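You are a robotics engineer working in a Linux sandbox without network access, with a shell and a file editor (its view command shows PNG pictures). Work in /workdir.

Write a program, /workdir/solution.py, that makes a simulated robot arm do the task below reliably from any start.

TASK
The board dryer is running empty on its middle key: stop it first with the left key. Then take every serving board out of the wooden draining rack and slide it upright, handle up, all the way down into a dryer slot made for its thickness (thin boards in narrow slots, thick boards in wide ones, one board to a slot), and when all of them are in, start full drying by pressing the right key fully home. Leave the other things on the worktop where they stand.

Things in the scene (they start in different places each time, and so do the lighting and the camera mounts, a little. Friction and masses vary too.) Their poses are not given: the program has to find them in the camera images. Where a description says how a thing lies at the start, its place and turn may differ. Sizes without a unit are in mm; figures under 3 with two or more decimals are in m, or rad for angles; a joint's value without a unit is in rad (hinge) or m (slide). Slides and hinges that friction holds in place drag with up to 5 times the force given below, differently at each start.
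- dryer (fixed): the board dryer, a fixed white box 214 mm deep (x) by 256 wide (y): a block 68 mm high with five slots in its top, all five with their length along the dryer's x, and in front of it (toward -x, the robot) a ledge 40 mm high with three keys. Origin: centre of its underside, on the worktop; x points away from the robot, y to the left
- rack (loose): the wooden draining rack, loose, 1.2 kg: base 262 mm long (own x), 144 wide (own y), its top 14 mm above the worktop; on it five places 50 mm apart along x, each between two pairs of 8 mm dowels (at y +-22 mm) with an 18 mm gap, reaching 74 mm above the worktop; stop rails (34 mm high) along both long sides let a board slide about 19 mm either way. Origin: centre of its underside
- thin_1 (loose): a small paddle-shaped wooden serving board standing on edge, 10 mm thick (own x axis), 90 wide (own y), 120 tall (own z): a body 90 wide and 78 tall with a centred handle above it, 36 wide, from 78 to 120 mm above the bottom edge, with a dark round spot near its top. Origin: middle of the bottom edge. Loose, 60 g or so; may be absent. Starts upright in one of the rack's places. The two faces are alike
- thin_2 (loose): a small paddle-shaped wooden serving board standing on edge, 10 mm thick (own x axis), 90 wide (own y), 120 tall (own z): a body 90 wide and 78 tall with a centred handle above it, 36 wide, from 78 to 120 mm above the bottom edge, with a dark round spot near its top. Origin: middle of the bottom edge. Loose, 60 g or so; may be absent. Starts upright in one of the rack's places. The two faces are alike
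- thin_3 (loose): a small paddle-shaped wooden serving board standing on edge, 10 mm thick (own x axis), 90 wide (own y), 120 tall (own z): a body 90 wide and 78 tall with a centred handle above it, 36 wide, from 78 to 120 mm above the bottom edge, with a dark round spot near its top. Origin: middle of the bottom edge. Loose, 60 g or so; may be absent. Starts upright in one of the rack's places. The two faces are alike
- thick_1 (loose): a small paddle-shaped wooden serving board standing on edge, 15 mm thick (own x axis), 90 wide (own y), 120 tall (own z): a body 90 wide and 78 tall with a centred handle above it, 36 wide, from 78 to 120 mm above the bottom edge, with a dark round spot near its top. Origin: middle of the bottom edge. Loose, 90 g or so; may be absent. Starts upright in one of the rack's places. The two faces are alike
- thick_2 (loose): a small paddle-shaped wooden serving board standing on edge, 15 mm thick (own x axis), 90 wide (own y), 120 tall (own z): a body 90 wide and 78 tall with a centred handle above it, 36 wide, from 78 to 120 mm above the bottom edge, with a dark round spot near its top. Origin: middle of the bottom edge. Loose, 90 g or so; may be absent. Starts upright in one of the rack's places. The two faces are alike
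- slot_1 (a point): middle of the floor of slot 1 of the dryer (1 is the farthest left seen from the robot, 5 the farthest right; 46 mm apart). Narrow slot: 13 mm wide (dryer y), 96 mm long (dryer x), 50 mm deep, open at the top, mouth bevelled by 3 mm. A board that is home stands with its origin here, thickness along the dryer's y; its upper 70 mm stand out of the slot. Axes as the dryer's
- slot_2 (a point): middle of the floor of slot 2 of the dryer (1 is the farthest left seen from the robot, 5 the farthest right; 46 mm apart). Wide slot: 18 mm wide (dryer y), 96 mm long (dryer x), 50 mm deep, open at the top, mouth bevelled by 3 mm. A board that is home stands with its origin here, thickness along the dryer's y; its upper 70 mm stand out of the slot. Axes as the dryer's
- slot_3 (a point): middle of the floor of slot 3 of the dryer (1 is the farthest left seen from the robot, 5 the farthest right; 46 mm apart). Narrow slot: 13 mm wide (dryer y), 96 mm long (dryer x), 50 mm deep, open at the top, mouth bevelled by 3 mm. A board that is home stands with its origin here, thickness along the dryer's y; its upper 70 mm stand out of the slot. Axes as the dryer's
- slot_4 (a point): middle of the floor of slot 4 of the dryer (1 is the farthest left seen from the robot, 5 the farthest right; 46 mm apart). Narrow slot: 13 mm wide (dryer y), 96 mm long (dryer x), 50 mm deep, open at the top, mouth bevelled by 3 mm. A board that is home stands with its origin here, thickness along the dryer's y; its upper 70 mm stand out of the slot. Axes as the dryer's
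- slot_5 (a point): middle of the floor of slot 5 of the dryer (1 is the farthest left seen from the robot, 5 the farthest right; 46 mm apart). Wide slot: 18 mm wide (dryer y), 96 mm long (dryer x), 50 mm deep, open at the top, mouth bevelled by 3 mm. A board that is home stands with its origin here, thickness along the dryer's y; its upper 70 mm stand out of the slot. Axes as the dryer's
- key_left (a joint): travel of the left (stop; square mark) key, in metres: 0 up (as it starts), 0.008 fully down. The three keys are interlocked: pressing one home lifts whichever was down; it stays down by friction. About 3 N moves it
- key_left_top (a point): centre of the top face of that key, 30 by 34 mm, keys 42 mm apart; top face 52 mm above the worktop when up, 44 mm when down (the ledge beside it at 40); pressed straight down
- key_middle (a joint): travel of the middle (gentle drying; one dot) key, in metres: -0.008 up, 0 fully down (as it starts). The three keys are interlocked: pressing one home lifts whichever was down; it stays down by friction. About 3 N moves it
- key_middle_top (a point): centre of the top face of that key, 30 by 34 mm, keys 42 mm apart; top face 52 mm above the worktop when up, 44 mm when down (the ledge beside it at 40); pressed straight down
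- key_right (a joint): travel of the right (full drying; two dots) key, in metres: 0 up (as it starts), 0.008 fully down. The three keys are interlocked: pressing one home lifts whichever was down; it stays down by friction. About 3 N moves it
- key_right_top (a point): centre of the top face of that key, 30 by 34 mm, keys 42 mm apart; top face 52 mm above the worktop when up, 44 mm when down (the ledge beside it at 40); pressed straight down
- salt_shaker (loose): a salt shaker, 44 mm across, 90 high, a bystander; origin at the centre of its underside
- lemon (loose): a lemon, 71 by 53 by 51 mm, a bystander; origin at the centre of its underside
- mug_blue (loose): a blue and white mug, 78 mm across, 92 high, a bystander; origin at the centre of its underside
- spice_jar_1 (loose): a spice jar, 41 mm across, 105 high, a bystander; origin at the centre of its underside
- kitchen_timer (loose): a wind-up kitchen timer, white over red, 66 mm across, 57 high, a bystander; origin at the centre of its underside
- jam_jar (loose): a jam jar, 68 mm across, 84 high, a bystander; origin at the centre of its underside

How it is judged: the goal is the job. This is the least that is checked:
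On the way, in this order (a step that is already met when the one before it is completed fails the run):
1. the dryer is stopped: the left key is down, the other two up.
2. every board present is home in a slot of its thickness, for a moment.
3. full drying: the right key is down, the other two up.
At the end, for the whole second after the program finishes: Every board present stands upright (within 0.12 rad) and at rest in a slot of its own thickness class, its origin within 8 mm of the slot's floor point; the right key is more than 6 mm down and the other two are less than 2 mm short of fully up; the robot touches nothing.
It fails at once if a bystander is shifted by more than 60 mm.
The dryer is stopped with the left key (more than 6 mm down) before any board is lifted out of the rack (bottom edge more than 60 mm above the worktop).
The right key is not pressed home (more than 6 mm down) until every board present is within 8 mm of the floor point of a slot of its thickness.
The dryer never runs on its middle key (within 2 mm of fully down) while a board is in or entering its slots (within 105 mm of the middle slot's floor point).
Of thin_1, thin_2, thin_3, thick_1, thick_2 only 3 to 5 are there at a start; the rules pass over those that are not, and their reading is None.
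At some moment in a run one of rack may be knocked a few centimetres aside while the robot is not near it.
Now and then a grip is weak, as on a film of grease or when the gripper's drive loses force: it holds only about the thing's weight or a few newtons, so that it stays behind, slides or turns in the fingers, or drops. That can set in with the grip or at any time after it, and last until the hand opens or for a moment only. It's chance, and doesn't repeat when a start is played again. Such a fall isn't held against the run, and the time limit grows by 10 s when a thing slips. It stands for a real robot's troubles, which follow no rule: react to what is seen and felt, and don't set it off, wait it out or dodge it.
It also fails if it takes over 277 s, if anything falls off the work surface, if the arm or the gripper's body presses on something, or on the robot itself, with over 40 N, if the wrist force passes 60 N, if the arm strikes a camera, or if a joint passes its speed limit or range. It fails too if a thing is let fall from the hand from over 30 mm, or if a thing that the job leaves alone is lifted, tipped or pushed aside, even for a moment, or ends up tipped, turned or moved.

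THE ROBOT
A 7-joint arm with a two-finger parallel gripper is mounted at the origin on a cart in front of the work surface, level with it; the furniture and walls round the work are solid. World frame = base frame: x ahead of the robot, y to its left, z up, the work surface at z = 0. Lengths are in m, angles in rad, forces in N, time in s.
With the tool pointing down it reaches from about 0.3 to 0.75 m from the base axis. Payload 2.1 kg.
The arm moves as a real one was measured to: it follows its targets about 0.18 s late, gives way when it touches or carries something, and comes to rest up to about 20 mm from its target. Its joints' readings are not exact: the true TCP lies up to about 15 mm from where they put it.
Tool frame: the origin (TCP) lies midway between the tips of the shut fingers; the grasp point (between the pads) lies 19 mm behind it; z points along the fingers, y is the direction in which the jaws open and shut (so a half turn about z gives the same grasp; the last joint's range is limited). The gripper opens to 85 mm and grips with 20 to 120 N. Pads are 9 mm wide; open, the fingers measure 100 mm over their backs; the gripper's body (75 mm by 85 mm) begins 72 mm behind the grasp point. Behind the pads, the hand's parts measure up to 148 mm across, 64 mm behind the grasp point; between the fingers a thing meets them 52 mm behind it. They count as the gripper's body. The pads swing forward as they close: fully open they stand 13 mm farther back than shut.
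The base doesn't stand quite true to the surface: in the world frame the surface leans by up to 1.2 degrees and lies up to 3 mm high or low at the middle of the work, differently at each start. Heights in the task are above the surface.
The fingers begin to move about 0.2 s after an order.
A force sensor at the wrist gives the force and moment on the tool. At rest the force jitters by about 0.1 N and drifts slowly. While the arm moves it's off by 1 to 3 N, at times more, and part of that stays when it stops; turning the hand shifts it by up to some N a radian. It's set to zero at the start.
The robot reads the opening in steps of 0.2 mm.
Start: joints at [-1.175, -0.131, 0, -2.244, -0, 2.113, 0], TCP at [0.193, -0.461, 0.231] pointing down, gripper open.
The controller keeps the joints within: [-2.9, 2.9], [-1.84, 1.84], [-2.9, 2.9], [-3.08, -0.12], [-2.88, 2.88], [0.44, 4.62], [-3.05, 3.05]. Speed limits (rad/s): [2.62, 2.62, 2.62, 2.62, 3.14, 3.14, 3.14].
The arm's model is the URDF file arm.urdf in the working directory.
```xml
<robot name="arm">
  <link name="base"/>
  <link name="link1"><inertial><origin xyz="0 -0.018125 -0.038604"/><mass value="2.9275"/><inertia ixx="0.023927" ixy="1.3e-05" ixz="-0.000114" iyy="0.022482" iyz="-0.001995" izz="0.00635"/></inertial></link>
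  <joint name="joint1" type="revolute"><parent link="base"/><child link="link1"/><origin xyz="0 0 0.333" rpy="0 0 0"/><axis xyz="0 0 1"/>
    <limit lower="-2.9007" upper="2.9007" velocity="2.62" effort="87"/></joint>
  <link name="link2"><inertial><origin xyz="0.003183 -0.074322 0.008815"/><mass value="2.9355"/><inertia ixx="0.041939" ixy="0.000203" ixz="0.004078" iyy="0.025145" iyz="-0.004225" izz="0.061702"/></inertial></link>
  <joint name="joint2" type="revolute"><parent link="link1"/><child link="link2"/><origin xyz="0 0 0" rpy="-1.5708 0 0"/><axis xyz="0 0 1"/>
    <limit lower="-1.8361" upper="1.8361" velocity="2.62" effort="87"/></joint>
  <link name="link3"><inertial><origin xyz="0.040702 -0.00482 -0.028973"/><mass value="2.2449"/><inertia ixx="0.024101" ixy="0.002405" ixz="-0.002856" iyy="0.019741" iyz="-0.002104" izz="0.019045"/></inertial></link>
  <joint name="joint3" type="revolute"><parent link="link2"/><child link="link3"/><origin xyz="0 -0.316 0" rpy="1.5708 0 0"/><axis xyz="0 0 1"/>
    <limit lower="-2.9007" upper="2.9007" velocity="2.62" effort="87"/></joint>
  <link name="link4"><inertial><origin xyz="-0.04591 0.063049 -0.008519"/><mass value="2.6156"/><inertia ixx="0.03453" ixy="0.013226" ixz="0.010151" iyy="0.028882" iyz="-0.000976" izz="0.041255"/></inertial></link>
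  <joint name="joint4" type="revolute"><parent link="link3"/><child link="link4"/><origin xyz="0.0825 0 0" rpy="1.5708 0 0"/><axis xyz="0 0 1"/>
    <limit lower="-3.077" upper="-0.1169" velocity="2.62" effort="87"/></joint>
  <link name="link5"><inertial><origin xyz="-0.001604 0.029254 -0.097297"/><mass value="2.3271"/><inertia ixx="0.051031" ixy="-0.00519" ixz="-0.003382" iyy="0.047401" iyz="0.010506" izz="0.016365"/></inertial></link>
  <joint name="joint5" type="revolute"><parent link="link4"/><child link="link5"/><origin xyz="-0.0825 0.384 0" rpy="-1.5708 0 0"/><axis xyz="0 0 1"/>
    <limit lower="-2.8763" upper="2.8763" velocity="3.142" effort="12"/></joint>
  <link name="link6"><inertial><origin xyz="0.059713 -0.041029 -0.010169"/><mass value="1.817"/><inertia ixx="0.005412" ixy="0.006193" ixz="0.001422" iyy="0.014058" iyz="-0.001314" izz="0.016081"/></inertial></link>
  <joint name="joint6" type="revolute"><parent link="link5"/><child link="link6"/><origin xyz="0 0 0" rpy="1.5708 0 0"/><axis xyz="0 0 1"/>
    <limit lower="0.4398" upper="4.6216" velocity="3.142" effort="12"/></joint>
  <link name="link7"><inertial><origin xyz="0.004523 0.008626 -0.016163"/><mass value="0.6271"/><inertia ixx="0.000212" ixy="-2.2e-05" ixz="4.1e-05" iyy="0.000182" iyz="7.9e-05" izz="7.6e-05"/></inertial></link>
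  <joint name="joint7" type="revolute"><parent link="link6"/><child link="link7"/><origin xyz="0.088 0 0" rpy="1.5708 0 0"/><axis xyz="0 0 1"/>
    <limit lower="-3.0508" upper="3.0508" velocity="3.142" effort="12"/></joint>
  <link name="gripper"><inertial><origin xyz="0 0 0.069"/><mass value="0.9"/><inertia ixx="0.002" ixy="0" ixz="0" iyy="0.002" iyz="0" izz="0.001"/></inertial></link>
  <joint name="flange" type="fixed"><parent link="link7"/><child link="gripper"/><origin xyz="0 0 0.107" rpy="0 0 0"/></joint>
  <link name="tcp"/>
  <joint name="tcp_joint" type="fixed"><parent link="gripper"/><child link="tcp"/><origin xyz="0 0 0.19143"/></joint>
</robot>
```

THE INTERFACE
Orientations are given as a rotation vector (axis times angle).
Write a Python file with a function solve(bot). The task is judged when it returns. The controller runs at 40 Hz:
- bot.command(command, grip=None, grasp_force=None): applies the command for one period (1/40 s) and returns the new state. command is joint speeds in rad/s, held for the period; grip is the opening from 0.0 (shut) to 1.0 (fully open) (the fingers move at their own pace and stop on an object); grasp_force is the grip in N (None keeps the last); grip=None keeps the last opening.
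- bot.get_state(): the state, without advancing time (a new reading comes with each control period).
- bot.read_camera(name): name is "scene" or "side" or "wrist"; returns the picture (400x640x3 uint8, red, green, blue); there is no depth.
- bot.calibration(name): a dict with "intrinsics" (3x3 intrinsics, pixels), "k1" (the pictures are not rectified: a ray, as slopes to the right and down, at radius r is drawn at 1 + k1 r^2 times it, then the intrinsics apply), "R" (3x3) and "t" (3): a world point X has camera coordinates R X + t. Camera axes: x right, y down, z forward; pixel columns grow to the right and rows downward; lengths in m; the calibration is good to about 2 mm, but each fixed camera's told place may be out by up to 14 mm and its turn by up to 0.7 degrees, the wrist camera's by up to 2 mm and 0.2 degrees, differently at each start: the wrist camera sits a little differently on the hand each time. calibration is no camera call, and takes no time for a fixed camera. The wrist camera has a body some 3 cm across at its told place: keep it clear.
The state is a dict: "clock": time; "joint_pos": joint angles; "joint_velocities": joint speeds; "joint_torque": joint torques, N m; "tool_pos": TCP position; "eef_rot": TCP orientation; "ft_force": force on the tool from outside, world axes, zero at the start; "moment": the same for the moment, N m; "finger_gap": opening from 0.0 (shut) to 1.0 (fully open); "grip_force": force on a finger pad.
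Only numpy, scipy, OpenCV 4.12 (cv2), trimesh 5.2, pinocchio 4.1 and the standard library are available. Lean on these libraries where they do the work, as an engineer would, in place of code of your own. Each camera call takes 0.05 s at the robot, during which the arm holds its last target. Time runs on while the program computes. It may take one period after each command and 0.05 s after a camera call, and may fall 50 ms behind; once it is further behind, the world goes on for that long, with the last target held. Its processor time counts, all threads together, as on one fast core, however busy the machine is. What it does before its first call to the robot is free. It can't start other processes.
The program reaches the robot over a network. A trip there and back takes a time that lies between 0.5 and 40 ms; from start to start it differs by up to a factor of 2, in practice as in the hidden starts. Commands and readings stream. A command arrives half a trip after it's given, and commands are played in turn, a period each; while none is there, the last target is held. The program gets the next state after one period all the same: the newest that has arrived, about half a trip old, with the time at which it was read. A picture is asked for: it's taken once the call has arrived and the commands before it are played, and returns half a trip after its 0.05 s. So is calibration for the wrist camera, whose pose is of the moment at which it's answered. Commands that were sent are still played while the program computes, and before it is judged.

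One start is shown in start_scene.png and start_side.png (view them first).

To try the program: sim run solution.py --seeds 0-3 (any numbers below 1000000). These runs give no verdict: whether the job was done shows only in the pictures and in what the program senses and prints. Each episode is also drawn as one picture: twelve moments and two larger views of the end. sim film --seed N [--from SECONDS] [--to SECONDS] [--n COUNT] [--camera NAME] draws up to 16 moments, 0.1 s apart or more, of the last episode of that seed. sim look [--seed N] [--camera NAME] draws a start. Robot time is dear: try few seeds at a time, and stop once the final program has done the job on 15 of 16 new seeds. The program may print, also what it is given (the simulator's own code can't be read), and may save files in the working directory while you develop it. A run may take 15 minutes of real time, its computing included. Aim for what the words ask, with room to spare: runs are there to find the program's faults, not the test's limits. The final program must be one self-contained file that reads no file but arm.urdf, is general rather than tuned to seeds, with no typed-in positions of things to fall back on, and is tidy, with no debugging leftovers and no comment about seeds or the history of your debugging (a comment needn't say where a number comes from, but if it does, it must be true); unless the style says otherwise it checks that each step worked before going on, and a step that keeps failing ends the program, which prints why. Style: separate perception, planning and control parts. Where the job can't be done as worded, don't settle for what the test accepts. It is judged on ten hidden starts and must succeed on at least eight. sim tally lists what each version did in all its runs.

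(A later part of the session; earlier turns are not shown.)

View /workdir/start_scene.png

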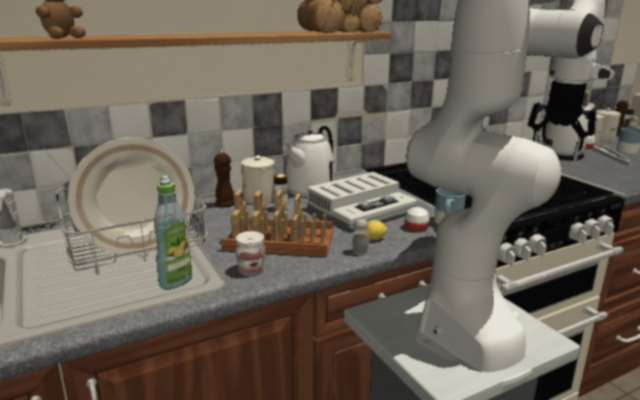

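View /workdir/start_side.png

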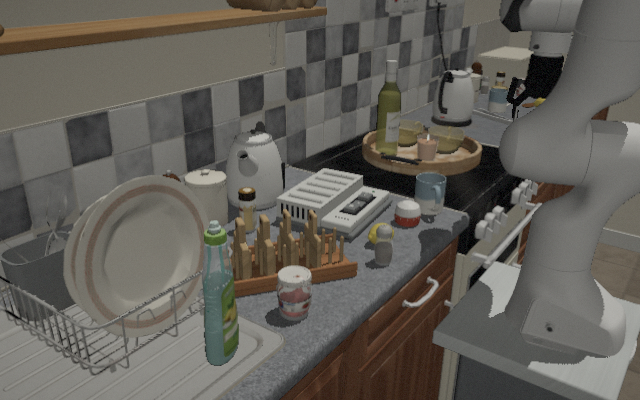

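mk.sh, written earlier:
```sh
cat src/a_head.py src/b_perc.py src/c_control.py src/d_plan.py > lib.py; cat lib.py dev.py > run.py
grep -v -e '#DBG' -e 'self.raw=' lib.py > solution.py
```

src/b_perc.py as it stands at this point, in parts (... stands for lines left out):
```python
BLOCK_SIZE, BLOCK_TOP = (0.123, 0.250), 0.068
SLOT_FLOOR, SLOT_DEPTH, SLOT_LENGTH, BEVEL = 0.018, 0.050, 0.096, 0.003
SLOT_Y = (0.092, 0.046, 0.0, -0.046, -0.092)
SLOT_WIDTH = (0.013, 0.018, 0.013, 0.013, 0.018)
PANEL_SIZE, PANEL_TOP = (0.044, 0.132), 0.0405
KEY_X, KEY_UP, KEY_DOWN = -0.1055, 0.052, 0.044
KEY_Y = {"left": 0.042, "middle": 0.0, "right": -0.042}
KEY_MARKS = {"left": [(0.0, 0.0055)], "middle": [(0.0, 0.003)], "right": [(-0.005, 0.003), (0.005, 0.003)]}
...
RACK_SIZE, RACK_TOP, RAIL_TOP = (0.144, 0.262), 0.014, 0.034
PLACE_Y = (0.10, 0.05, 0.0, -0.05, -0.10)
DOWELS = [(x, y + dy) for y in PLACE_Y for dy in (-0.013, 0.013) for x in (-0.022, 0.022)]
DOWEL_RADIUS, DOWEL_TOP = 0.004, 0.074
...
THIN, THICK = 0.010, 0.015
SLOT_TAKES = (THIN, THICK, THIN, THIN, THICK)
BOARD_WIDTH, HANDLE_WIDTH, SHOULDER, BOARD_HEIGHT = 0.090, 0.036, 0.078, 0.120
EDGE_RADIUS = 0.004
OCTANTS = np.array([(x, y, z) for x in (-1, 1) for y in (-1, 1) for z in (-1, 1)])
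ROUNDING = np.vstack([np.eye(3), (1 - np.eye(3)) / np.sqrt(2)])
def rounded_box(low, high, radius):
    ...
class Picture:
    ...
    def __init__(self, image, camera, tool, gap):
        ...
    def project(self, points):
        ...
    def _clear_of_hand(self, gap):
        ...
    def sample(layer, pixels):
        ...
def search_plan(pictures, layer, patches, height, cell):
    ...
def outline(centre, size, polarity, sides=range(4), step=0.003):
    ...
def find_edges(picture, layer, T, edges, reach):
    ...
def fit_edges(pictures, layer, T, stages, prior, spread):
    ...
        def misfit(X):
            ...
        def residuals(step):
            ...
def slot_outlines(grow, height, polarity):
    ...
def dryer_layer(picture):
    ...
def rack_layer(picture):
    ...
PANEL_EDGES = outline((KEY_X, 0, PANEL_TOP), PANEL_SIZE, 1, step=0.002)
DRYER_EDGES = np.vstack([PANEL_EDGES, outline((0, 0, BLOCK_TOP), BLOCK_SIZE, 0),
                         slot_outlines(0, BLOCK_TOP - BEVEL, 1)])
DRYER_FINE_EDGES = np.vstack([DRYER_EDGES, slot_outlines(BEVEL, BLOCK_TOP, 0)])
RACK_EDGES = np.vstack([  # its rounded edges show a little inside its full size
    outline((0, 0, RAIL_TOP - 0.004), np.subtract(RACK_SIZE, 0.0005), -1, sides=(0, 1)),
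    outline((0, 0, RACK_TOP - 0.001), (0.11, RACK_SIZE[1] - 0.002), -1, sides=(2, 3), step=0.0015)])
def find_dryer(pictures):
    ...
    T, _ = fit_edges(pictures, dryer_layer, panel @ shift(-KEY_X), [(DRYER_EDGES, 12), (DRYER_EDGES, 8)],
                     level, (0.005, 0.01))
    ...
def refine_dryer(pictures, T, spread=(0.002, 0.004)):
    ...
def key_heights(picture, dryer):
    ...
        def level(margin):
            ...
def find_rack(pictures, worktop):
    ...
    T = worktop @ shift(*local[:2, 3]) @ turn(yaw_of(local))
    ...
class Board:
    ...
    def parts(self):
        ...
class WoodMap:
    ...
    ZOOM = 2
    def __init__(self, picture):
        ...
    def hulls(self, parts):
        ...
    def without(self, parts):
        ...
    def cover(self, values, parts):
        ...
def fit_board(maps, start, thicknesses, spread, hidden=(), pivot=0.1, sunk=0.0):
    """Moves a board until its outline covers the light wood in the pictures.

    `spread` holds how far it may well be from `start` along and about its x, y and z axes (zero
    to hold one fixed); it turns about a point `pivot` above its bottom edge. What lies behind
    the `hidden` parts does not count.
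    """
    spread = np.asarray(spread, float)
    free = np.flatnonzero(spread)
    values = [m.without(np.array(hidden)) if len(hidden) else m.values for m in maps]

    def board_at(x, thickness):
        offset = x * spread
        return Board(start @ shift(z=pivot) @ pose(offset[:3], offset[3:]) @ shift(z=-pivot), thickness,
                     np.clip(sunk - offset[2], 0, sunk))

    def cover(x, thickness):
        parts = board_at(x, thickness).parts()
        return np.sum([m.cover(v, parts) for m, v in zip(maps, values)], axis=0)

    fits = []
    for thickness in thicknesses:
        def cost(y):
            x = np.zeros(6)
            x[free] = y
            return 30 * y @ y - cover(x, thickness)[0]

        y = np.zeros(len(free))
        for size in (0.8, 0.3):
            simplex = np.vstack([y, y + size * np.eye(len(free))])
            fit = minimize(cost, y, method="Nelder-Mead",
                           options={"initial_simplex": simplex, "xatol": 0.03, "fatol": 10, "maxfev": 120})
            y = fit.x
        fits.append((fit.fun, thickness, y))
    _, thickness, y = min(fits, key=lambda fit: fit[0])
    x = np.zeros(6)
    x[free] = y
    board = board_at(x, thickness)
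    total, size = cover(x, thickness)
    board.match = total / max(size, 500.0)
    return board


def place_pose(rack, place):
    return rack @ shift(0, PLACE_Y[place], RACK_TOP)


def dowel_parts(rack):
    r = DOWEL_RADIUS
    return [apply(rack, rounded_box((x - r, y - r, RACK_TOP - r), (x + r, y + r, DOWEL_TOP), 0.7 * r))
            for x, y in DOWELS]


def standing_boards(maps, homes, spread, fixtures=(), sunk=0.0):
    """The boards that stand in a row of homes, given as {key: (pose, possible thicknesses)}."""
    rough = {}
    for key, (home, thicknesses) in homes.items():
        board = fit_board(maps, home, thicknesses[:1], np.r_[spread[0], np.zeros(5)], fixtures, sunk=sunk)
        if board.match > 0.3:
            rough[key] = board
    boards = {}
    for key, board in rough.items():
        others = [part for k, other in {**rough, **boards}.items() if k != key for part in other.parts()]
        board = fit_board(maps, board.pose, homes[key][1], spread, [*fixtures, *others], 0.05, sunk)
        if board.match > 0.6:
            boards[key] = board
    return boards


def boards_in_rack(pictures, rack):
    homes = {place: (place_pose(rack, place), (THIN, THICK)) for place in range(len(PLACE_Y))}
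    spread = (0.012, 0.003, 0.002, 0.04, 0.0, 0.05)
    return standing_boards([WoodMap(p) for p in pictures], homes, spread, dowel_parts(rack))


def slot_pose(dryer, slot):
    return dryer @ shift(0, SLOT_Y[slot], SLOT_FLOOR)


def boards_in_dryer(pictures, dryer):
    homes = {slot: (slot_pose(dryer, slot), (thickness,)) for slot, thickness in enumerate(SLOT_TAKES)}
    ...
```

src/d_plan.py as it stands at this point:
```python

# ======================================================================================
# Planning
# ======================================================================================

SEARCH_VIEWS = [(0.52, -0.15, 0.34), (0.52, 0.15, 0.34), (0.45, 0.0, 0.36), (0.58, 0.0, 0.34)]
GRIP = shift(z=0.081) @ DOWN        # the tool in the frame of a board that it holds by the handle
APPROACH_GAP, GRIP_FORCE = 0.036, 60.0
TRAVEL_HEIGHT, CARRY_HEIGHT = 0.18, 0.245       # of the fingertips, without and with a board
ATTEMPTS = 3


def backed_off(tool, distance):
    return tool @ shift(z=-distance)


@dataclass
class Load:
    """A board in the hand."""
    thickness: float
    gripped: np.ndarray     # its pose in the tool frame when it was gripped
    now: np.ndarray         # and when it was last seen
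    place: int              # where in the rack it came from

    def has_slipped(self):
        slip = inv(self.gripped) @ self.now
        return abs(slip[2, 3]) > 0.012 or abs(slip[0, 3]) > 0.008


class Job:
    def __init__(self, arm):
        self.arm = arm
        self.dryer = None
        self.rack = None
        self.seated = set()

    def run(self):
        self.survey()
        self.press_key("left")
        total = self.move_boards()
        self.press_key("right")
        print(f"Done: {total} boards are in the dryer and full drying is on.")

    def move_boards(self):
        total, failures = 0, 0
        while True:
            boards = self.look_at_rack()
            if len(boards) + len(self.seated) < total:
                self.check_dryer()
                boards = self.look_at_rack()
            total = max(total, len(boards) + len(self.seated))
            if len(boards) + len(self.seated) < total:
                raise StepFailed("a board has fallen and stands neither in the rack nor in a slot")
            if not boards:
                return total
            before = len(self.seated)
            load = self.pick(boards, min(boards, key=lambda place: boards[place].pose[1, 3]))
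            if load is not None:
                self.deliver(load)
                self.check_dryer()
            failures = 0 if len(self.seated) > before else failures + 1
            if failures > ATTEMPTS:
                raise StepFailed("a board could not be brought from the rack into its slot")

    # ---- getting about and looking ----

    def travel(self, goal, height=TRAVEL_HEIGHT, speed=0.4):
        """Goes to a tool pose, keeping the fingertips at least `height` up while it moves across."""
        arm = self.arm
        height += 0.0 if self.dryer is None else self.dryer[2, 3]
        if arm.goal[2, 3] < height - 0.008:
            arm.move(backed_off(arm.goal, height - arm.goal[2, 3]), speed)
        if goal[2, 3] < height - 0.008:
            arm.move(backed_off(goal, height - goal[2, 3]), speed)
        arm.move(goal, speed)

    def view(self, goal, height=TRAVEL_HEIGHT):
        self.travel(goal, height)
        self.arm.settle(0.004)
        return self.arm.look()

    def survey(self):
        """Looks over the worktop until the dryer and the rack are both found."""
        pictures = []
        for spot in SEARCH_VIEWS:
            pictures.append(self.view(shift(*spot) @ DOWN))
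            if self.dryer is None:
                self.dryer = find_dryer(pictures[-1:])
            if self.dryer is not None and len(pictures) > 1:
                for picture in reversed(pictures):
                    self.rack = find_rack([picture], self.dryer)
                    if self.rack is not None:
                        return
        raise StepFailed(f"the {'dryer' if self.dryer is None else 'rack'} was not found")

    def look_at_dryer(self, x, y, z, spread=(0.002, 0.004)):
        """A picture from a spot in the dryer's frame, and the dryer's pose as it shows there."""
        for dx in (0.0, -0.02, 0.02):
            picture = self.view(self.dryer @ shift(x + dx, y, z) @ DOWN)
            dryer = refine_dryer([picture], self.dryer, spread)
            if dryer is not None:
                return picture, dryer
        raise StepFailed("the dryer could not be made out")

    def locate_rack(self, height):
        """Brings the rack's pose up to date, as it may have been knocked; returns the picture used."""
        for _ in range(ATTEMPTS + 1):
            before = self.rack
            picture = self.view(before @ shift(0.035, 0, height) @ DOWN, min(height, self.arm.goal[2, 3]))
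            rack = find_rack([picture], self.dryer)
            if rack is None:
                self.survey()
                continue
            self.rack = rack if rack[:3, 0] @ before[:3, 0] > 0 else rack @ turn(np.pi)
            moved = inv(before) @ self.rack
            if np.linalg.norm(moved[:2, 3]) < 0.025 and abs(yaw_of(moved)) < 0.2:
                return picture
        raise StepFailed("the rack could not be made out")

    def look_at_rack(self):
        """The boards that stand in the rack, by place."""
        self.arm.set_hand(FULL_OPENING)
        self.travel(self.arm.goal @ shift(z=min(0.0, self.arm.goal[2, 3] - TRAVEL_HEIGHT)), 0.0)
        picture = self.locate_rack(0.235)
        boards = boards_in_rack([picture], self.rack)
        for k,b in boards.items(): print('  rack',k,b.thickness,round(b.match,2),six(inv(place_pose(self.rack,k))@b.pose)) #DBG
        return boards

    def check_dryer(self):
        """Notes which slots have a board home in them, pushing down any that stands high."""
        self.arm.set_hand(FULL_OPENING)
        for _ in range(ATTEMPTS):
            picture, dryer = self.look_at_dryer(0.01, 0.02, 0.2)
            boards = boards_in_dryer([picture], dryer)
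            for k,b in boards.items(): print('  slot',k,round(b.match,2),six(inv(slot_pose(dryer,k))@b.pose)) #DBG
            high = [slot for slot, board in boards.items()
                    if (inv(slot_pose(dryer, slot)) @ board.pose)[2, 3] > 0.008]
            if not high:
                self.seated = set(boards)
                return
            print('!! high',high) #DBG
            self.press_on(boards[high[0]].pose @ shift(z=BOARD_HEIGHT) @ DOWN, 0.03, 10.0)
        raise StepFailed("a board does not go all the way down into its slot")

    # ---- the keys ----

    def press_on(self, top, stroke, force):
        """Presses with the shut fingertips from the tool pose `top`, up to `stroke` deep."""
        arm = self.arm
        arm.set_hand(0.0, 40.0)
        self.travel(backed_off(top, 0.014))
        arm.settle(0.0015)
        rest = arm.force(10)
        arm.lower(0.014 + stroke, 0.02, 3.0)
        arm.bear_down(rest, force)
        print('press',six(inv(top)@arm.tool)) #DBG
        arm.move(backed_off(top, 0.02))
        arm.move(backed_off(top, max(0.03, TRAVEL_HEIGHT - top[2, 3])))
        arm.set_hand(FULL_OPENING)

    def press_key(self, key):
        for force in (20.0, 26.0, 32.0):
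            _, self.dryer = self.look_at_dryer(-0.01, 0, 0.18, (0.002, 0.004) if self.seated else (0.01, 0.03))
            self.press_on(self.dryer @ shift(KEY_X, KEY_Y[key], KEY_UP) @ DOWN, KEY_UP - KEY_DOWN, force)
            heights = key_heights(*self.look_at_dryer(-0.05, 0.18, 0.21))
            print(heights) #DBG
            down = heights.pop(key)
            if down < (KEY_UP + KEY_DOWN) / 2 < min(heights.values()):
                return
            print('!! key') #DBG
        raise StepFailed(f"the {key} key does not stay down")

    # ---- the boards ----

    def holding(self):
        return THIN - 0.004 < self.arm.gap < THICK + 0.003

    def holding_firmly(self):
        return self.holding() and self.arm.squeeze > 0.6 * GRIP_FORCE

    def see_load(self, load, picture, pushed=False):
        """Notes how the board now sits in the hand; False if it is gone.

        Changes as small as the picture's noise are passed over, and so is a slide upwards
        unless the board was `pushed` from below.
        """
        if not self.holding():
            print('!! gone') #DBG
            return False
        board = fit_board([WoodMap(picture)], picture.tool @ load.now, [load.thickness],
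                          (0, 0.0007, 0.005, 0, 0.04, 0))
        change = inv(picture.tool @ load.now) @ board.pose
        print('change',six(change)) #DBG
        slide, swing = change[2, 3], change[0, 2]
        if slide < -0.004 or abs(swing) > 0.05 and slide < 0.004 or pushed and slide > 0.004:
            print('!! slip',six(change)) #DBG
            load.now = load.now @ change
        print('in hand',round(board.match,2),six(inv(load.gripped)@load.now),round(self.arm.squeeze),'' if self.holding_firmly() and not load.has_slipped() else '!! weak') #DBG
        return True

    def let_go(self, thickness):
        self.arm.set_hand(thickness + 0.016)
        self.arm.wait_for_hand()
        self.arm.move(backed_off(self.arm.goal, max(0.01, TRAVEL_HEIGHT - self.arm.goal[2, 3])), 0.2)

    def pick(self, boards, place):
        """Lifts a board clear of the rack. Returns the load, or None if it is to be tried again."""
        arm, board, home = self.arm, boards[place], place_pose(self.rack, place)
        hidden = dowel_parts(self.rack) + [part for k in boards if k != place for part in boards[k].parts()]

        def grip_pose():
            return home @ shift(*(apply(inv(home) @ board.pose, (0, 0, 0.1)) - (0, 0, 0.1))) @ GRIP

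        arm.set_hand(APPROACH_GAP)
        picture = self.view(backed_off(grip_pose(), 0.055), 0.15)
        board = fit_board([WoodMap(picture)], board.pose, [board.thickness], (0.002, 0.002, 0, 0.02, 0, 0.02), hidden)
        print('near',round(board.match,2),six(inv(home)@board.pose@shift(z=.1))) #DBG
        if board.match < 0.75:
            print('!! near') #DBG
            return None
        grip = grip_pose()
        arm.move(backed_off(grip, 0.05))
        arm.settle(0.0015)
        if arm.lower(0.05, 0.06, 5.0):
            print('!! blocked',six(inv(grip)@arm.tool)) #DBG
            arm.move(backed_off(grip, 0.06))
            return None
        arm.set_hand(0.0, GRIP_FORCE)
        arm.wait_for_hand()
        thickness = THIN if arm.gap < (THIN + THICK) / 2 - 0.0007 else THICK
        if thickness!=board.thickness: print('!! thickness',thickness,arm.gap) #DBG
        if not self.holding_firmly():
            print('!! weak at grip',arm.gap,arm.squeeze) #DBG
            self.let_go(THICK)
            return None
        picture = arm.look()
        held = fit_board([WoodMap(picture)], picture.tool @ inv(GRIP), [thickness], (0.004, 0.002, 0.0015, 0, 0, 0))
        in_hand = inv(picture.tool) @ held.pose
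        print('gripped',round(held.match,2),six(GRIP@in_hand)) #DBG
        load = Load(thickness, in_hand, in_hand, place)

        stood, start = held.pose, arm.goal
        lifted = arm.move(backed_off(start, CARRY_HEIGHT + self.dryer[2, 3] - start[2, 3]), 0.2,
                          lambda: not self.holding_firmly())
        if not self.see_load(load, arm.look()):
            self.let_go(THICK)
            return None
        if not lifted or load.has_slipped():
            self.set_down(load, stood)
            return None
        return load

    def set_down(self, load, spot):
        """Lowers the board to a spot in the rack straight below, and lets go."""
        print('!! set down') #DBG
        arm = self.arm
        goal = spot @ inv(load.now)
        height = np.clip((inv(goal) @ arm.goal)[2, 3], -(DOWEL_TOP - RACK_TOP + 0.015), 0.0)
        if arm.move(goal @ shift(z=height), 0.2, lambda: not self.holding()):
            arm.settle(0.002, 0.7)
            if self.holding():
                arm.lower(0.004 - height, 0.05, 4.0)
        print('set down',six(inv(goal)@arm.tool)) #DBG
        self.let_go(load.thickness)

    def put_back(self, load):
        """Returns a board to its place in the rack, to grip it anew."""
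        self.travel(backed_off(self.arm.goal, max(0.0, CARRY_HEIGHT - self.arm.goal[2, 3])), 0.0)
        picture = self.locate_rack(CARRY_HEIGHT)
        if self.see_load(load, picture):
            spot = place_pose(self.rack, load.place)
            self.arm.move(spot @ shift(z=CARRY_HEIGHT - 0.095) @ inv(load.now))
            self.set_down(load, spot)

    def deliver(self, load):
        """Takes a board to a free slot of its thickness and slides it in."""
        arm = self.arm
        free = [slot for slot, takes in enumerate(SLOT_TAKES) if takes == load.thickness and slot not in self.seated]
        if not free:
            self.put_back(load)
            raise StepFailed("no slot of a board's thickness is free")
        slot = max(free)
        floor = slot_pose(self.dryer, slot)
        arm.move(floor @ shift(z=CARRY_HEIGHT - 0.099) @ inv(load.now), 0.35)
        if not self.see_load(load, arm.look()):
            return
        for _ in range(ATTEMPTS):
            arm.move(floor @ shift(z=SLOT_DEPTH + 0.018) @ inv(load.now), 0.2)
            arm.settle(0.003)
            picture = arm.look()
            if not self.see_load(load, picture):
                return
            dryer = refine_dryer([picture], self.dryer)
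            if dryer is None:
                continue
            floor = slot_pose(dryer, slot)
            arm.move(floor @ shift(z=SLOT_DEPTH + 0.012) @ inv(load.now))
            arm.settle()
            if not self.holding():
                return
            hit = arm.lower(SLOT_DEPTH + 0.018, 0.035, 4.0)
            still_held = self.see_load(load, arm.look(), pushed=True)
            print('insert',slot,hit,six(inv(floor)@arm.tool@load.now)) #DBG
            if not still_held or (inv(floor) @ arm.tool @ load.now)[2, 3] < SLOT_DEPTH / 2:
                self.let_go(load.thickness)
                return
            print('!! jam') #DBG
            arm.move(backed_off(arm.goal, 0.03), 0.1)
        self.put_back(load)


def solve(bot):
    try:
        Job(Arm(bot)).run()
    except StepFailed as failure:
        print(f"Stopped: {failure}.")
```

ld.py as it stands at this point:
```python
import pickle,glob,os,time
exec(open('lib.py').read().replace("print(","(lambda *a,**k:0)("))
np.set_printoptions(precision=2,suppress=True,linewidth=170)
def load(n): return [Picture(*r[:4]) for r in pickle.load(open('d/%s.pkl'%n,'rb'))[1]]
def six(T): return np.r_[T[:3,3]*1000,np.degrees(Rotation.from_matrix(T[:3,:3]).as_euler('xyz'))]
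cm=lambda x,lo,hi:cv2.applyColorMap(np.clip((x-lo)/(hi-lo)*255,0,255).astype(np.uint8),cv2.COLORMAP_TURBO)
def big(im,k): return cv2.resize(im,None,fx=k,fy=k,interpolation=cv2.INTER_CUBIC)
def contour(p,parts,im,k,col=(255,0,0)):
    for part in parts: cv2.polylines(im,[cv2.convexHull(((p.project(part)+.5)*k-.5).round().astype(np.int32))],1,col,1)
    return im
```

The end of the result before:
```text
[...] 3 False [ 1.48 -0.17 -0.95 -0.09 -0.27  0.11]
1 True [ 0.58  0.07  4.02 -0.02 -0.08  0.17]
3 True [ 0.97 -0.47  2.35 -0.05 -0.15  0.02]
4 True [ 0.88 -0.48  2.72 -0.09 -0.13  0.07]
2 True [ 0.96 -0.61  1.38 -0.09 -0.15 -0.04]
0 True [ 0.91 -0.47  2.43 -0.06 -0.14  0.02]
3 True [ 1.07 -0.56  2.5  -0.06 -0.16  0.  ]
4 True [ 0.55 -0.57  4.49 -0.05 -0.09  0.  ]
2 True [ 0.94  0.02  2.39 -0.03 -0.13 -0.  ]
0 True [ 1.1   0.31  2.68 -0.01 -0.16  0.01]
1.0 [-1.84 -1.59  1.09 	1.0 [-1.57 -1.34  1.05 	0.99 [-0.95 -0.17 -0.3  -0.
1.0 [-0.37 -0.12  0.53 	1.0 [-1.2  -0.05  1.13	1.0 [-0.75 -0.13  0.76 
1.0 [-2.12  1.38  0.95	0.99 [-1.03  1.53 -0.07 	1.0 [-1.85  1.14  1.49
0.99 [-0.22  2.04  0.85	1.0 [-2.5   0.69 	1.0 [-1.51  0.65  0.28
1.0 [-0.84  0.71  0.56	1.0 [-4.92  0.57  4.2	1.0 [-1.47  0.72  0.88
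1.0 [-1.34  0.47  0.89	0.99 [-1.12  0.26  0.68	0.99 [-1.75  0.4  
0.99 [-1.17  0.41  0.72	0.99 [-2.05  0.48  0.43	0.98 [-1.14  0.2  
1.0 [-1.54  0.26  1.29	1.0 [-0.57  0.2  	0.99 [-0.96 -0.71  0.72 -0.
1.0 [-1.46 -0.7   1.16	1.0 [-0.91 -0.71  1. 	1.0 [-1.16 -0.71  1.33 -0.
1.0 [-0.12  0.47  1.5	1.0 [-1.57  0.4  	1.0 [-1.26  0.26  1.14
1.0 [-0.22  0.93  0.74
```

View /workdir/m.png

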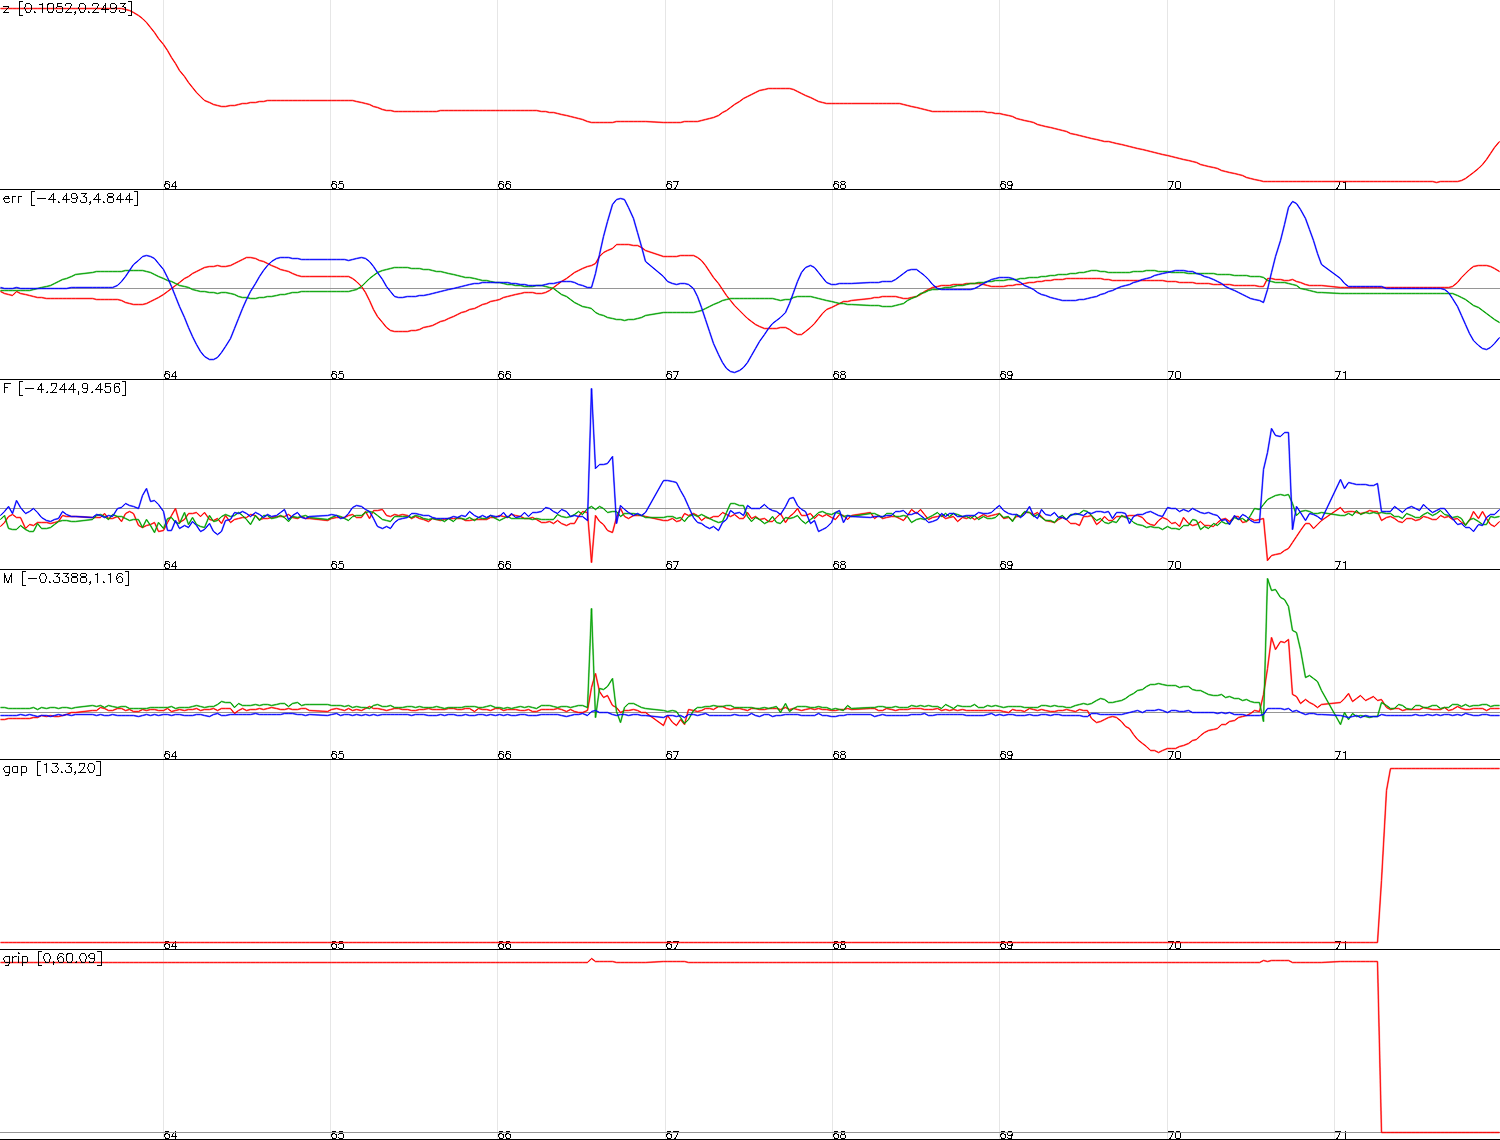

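```bash
cd /workdir; python - <<'E'
s=open('src/b_perc.py').read()
def rep(a,b):
    global s
    assert a in s,a
    s=s.replace(a,b)
rep("max(size, 500.0)","max(size, 2000.0)")
a=s.index("def boards_in_rack");b=s.index("def slot_pose")
s=s[:a]+'''def free_stands():
    """Every (x, y, yaw) on a grid at which a board could stand in the rack, clear of rails and dowels."""
    x, y, yaw = (a.ravel() for a in np.meshgrid(np.arange(-0.052, 0.053, 0.004), np.arange(-0.124, 0.125, 0.004),
                                                np.radians(np.arange(-90, 90, 5))))
    cos, sin = np.cos(yaw), np.sin(yaw)
    free = abs(x) + BOARD_WIDTH / 2 * cos < 0.068
    for dowel_x, dowel_y in DOWELS:
        dx, dy = dowel_x - x, dowel_y - y
        free &= (abs(dx * cos + dy * sin) > BOARD_WIDTH / 2) | (abs(dy * cos - dx * sin) > 0.006)
    return np.c_[x, y, yaw][free]


FREE_STANDS = free_stands()
FACE_POINTS = np.array([(u, z) for z in (0.006, 0.03, 0.05, 0.072) for u in np.linspace(-0.04, 0.04, 7)]
                       + [(u, z) for z in (0.09, 0.112) for u in (-0.013, 0, 0.013)])


def odd_board(wood, rack, hidden):
    """A board that stands anywhere in the rack and explains wood outside the `hidden` parts, or None."""
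    x, y, yaw = FREE_STANDS.T[:, :, None]
    u, z = FACE_POINTS.T
    points = np.stack([x + u * np.cos(yaw), y + u * np.sin(yaw), RACK_TOP + z + 0 * x], -1)
    pixels = wood.picture.project(apply(rack, points))
    filled = Picture.sample(wood.without(np.array(hidden)), (pixels + 0.5) * wood.ZOOM - 0.5).mean(1)
    across, up = pixels[:, 6] - pixels[:, 0], pixels[:, 21] - pixels[:, 0]
    area = abs(across[:, 0] * up[:, 1] - across[:, 1] * up[:, 0]) + 0.2 * (across ** 2).sum(1)
    best = np.argmax(np.maximum(filled, 0) ** 2 * area)
    print('odd',filled[best].round(2),FREE_STANDS[best]*(1e3,1e3,57.3)) #DBG
    if filled[best] < 0.25:
        return None
    x, y, yaw = FREE_STANDS[best]
    board = fit_board([wood], rack @ shift(x, y, RACK_TOP) @ turn(yaw), (THIN, THICK),
                      (0.005, 0.005, 0, 0.04, 0, 0.08), hidden, pivot=0.05)
    print('!! odd',round(board.match,2),board.thickness,six(inv(rack)@board.pose)) #DBG
    return board if board.match > 0.8 else None


def boards_in_rack(picture, rack):
    """The boards that stand in the rack: first any that are not in a place, then the others."""
    wood, dowels = WoodMap(picture), dowel_parts(rack)
    homes = {place: (rack @ shift(0, y, RACK_TOP), (THIN, THICK)) for place, y in enumerate(PLACE_Y)}
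    boards = list(standing_boards([wood], homes, (0.012, 0.003, 0.002, 0.04, 0.0, 0.05), dowels).values())
    boards.sort(key=lambda board: board.pose[1, 3])
    while len(boards) < len(SLOT_Y):
        board = odd_board(wood, rack, dowels + [part for other in boards for part in other.parts()])
        if board is None:
            break
        boards.insert(0, board)
    return boards


'''+s[b:]
rep('''def place_pose(rack, place):
    return rack @ shift(0, PLACE_Y[place], RACK_TOP)


''','')
rep("        if board.match > 0.6:","        if board.match > 0.8:")
open('src/b_perc.py','w').write(s)

s=open('src/d_plan.py').read()
a=s.index("@dataclass");b=s.index("    # ---- getting")
s=s[:a]+'''def grip_frame(board, rack):
    """The frame by which to grip a board: through its handle, and squared up with the rack
    where it is nearly so, since the pads will straighten it."""
    local = inv(rack) @ board.pose
    yaw, lean = yaw_of(local), np.arcsin(local[2, 1])
    frame = (shift(*apply(local, (0, 0, 0.1))) @ turn(yaw * (abs(np.sin(yaw)) > 0.1))
             @ pose(rotvec=(lean * (abs(lean) > 0.12), 0, 0)) @ shift(z=-0.1))
    return rack @ frame


@dataclass
class Load:
    """A board in the hand."""
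    thickness: float
    stood: np.ndarray       # where it was taken from, in the rack's frame
    gripped: np.ndarray     # its pose in the tool frame when it was gripped
    now: np.ndarray         # and when it was last seen

    def has_slipped(self):
        slip = inv(self.gripped) @ self.now
        return abs(slip[2, 3]) > 0.012 or abs(slip[0, 3]) > 0.010


class Job:
    def __init__(self, arm):
        self.arm = arm
        self.dryer = None
        self.rack = None
        self.seated = set()         # slots with a board home in them
        self.grip = GRIP            # corrected for the camera's mounting once a board has been held

    def run(self):
        self.survey()
        self.press_key("left")
        self.move_boards()
        self.press_key("right")
        print(f"Done: {len(self.seated)} boards are in the dryer and full drying is on.")

    def move_boards(self):
        boards = self.look_at_rack(FEWEST_BOARDS)
        failures = 0
        while boards:
            total, before = len(boards) + len(self.seated), len(self.seated)
            touched, load = self.pick(boards[failures % len(boards)], boards)
            if load is not None:
                self.deliver(load)
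                self.check_dryer()
            boards = self.look_at_rack(total - len(self.seated))
            if touched and len(boards) + len(self.seated) < total:
                self.check_dryer()
                if len(boards) + len(self.seated) < total:
                    raise StepFailed("a board has fallen and stands neither in the rack nor in a slot")
            failures = 0 if len(self.seated) > before else failures + 1
            if failures > 2 * ATTEMPTS:
                raise StepFailed("a board could not be brought from the rack into its slot")
        if len(self.seated) < FEWEST_BOARDS:
            raise StepFailed(f"only {len(self.seated)} boards were found")

'''+s[b:]
rep("ATTEMPTS = 3\n","FEWEST_BOARDS = 3\nATTEMPTS = 3\n")
rep('''        if arm.goal[2, 3] < height - 0.008:
            arm.move(backed_off(arm.goal, height - arm.goal[2, 3]), speed)
''','''        self.rise(height, speed)
''')
rep('''    def travel(self''','''    def rise(self, height, speed=0.3):
        """Backs the fingertips off to a height, unless they are about there or higher."""
        if self.arm.goal[2, 3] < height - 0.008:
            self.arm.move(backed_off(self.arm.goal, height - self.arm.goal[2, 3]), speed)

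    def travel(self''')
rep("def locate_rack(self, height):","def locate_rack(self, y, z, height=TRAVEL_HEIGHT):")
rep("shift(0.035, 0, height) @ DOWN, min(height, self.arm.goal[2, 3]))","shift(0.035, y, z) @ DOWN, height)")
a=s.index("    def look_at_rack");b=s.index("    def check_dryer")
s=s[:a]+'''    def look_at_rack(self, expected):
        """The boards that stand in the rack; looks again from other spots if there are too few."""
        self.arm.set_hand(FULL_OPENING)
        for y in (0.0, -0.045, 0.045):
            boards = boards_in_rack(self.locate_rack(y, 0.235), self.rack)
            for b in boards: print('  rack',b.thickness,round(b.match,2),six(inv(self.rack)@b.pose)) #DBG
            if len(boards) >= expected:
                break
            print('!! too few') #DBG
        return boards

'''+s[b:]
rep("        arm.move(backed_off(top, max(0.03, TRAVEL_HEIGHT - top[2, 3])))\n","        self.rise(TRAVEL_HEIGHT)\n")
rep("        self.arm.move(backed_off(self.arm.goal, max(0.01, TRAVEL_HEIGHT - self.arm.goal[2, 3])), 0.2)\n","        self.rise(TRAVEL_HEIGHT, 0.2)\n")
a=s.index("    def see_load");b=s.index("    def let_go")
s=s[:a]+'''    def see_load(self, load, picture, hidden=(), pushed=False):
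        """Notes how the board now sits in the hand; False if it is gone."""
        if not self.holding():
            print('!! gone') #DBG
            return False
        load.now = held_board(picture, load.gripped, load.thickness, hidden, pushed)
        print('in hand',six(inv(load.gripped)@load.now),round(self.arm.squeeze),'' if self.holding_firmly() else '!! weak','!! slipped' if abs((inv(load.gripped)@load.now)[:3,3]).max()>.004 else '') #DBG
        return True

'''+s[b:]
a=s.index("    def pick");b=s.index("    def set_down")
s=s[:a]+'''    def approach(self, board, boards):
        """Brings the open fingers round a board's handle. Returns the grip frame, or None."""
        arm = self.arm
        hidden = dowel_parts(self.rack) + [part for other in boards if other is not board for part in other.parts()]
        if abs(yaw_of(board.pose)) > 1.9:
            board = Board(board.pose @ turn(np.pi), board.thickness)
        arm.set_hand(APPROACH_GAP)
        for attempt in range(ATTEMPTS):
            aim = grip_frame(board, self.rack)
            picture = self.view(backed_off(aim @ self.grip, 0.055), 0.0 if attempt else 0.15)
            board = fit_board([WoodMap(picture)], board.pose, (THIN, THICK), (0.002, 0.002, 0, 0.03, 0, 0.03), hidden)
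            frame = grip_frame(board, self.rack)
            print('near',round(board.match,2),board.thickness,six(inv(self.rack)@board.pose@shift(z=.1)),six(inv(aim)@frame)) #DBG
            if board.match < 0.8:
                print('!! near') #DBG
                return None
            if abs(apply(inv(aim) @ frame, [(-0.04, 0, 0), (0.04, 0, 0.1)]) - [(-0.04, 0, 0), (0.04, 0, 0.1)]).max() < 0.004:
                break
        arm.move(backed_off(frame @ self.grip, 0.05))
        arm.settle(0.0015)
        if arm.lower(0.05, 0.06, 5.0):
            print('!! blocked',six(inv(frame@self.grip)@arm.tool)) #DBG
            arm.move(backed_off(arm.goal, 0.05))
            return None
        return frame

    def pick(self, board, boards):
        """Lifts a board clear of the rack. Returns whether it was gripped, and the load or None."""
        arm = self.arm
        frame = self.approach(board, boards)
        if frame is None:
            return False, None
        arm.set_hand(0.0, GRIP_FORCE)
        arm.wait_for_hand()
        if not self.holding_firmly():
            print('!! weak at grip',arm.gap,arm.squeeze) #DBG
            self.let_go(THICK)
            return self.holding(), None
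        thickness = THIN if arm.gap + PAD_GIVE < (THIN + THICK) / 2 else THICK
        picture = arm.look()
        held = fit_board([WoodMap(picture)], picture.tool @ inv(self.grip), [thickness], (0.004, 0.002, 0, 0, 0, 0))
        in_hand = inv(picture.tool) @ held.pose
        print('gripped',round(held.match,2),thickness,six(GRIP@in_hand)) #DBG
        if held.match > 0.8:
            self.grip = shift(y=-(GRIP @ in_hand)[1, 3]) @ GRIP
        load = Load(thickness, inv(self.rack) @ held.pose, in_hand, in_hand)

        lifted = arm.move(backed_off(arm.goal, CARRY_HEIGHT + self.dryer[2, 3] - arm.goal[2, 3]), 0.2,
                          lambda: not self.holding_firmly())
        if not self.see_load(load, arm.look(), dowel_parts(self.rack)):
            self.let_go(THICK)
            return True, None
        if not lifted or load.has_slipped():
            self.set_down(load)
            return True, None
        return True, load

'''+s[b:]
rep("return self.holding(), None","return True, None")
rep("APPROACH_GAP, GRIP_FORCE = 0.036, 60.0\n","APPROACH_GAP, GRIP_FORCE = 0.036, 60.0\nPAD_GIVE = 0.0015                   # by which the opening reads less than a gripped board's thickness\n")
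rep('''    def set_down(self, load, spot):
        """Lowers the board to a spot in the rack straight below, and lets go."""''','''    def set_down(self, load):
        """Lowers the board, from straight above, to where it stood in the rack, and lets go."""''')
rep("goal = spot @ inv(load.now)","goal = self.rack @ load.stood @ inv(load.now)")
a=s.index("    def put_back");b=s.index("    def deliver")
s=s[:a]+'''    def put_back(self, load):
        """Carries a board back to the rack, to be gripped anew."""
        picture = self.locate_rack(0.0, CARRY_HEIGHT, CARRY_HEIGHT)
        if self.see_load(load, picture, dowel_parts(self.rack)):
            self.arm.move(self.rack @ load.stood @ shift(z=CARRY_LIFT) @ inv(load.now))
            self.set_down(load)

'''+s[b:]
rep("shift(z=CARRY_HEIGHT - 0.099)","shift(z=CARRY_LIFT)")
rep("FEWEST_BOARDS = 3\n","CARRY_LIFT = CARRY_HEIGHT - GRIP[2, 3] - SLOT_FLOOR\nFEWEST_BOARDS = 3\n")
rep("0.035, 4.0)","0.035, 7.0)")
open('src/d_plan.py','w').write(s)

s=open('src/b_perc.py').read()
s+='''
def held_board(picture, gripped, thickness, hidden=(), pushed=False):
    """The pose in the tool frame of a board that was gripped at the pose `gripped`.

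    The camera sees it edge on, which shows where its bottom edge is and how far it has slid.
    A small sideways change is taken as a shift and a large one as a swing about the pads. A
    slide counts if it is more than noise, and upwards only if the board was `pushed` from below.
    """
    maps, start = [WoodMap(picture)], picture.tool @ gripped
    change = inv(start) @ fit_board(maps, start, [thickness], (0.003, 0.001, 0.005, 0, 0, 0), hidden).pose
    print('change',six(change)) #DBG
    if abs(change[0, 3]) > 0.006:
        change = inv(start) @ fit_board(maps, start, [thickness], (0, 0.001, 0.005, 0, 0.06, 0), hidden).pose
    slide = apply(change, (0, 0, 0.1))[2] - 0.1
    if abs(slide) < 0.004 or (slide > 0 and not pushed):
        change = shift(z=-slide) @ change
    return gripped @ change

'''
open('src/b_perc.py','w').write(s)
E
sh mk.sh; cat > t7.py <<'E'
exec(open('ld.py').read().replace('.replace("print(","(lambda *a,**k:0)(")','.replace("print(\'dryer","(lambda *a,**k:0)(\'dryer").replace("print(\'rack","(lambda *a,**k:0)(\'rack")'))
import re,io,contextlib
for n in sorted(glob.glob('d/r[67]*.txt')):
    P=load(n[2:-4]);D=find_dryer(P[:1]);r=[]
    for i in sorted({int(m[1]) for l in open(n) if (m:=re.match(r'\S+ #(\d+) rack share',l))})[1:]:
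        R=find_rack([P[i]],D)
        with contextlib.redirect_stdout(io.StringIO()) as f: B=boards_in_rack(P[i],R)
        r.append((i,len(B),[l for l in f.getvalue().split('\n') if '!!' in l] or [l.split()[1] for l in f.getvalue().split('\n') if l]))
    print(n,r)
print(len(FREE_STANDS))
E
python t7.py
```

```text
d/r6154327.txt [(4, 4, ['0.11']), (12, 3, ['0.06']), (20, 2, ['0.04']), (21, 2, ['0.06']), (31, 1, ['0.0']), (33, 1, ['0.01'])]
d/r6185310.txt [(4, 3, ['0.05']), (8, 3, ['0.03']), (16, 2, ['0.01']), (17, 2, ['0.02']), (25, 1, ['0.03']), (33, 0, ['-1.0'])]
d/r6200703.txt [(4, 4, ['0.02']), (12, 3, ['0.0']), (20, 2, ['0.01']), (28, 1, ['0.01']), (29, 1, ['0.03']), (37, 0, ['-1.0'])]
d/r6241960.txt [(4, 5, []), (12, 4, ['0.01']), (20, 3, ['0.01']), (28, 2, ['0.0']), (32, 2, ['0.01']), (40, 1, ['0.0']), (48, 0, ['-0.99'])]
d/r6729805.txt [(4, 3, ['!! odd 0.99 0.01 [-2.65 33.47 14.    0.1   0.   83.34]']), (12, 2, ['!! odd 0.99 0.01 [ 3.13 48.14 14.    0.39 -0.01 82.94]']), (13, 2, ['!! odd 0.99 0.01 [ 3.08 47.63 14.    0.58  0.01 83.06]']), (21, 1, ['!! odd 0.99 0.01 [ 3.13 47.87 14.    0.56  0.01 83.04]'])]
d/r6785927.txt [(4, 4, ['0.03']), (12, 3, ['0.06']), (20, 2, ['0.06']), (28, 1, ['0.03']), (36, 0, ['-1.0'])]
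d/r6790961.txt [(4, 4, ['0.04']), (12, 3, ['0.03']), (20, 2, ['0.02']), (28, 1, ['-0.91']), (29, 1, ['-0.87']), (37, 0, ['-0.85'])]
d/r6819659.txt [(4, 5, []), (12, 5, ['!! odd 0.87 0.015 [45.71 64.78 14.01 -1.25  0.01 81.3 ]']), (13, 5, ['!! odd 0.88 0.015 [43.28 60.99 14.12 -3.92  0.22 76.47]']), (21, 4, ['!! odd 0.85 0.015 [44.88 61.47 14.19 -4.97  0.11 77.52]']), (29, 2, ['0.23']), (37, 1, ['0.2']), (45, 0, ['!! odd 0.38 0.01 [38.31 73.61 14.   -0.49  0.01 72.8 ]'])]
d/r6977222.txt [(4, 5, []), (12, 4, ['0.01']), (13, 4, ['0.08']), (21, 3, ['0.07']), (31, 2, ['0.05']), (39, 1, ['0.06']), (47, 0, ['-1.0'])]
d/r6985311.txt [(4, 3, ['0.02']), (12, 2, ['0.05']), (20, 1, ['0.09']), (28, 0, ['-1.0'])]
d/r7005480.txt [(4, 4, ['0.02']), (5, 4, ['0.01']), (13, 3, ['0.02']), (21, 2, ['0.0']), (29, 1, ['-1.0']), (37, 0, ['-1.0'])]
d/r7019454.txt [(4, 4, ['0.02']), (12, 3, ['0.01']), (13, 3, ['0.03']), (21, 2, ['0.0']), (29, 1, ['0.0']), (37, 0, ['-0.71'])]
16396
```

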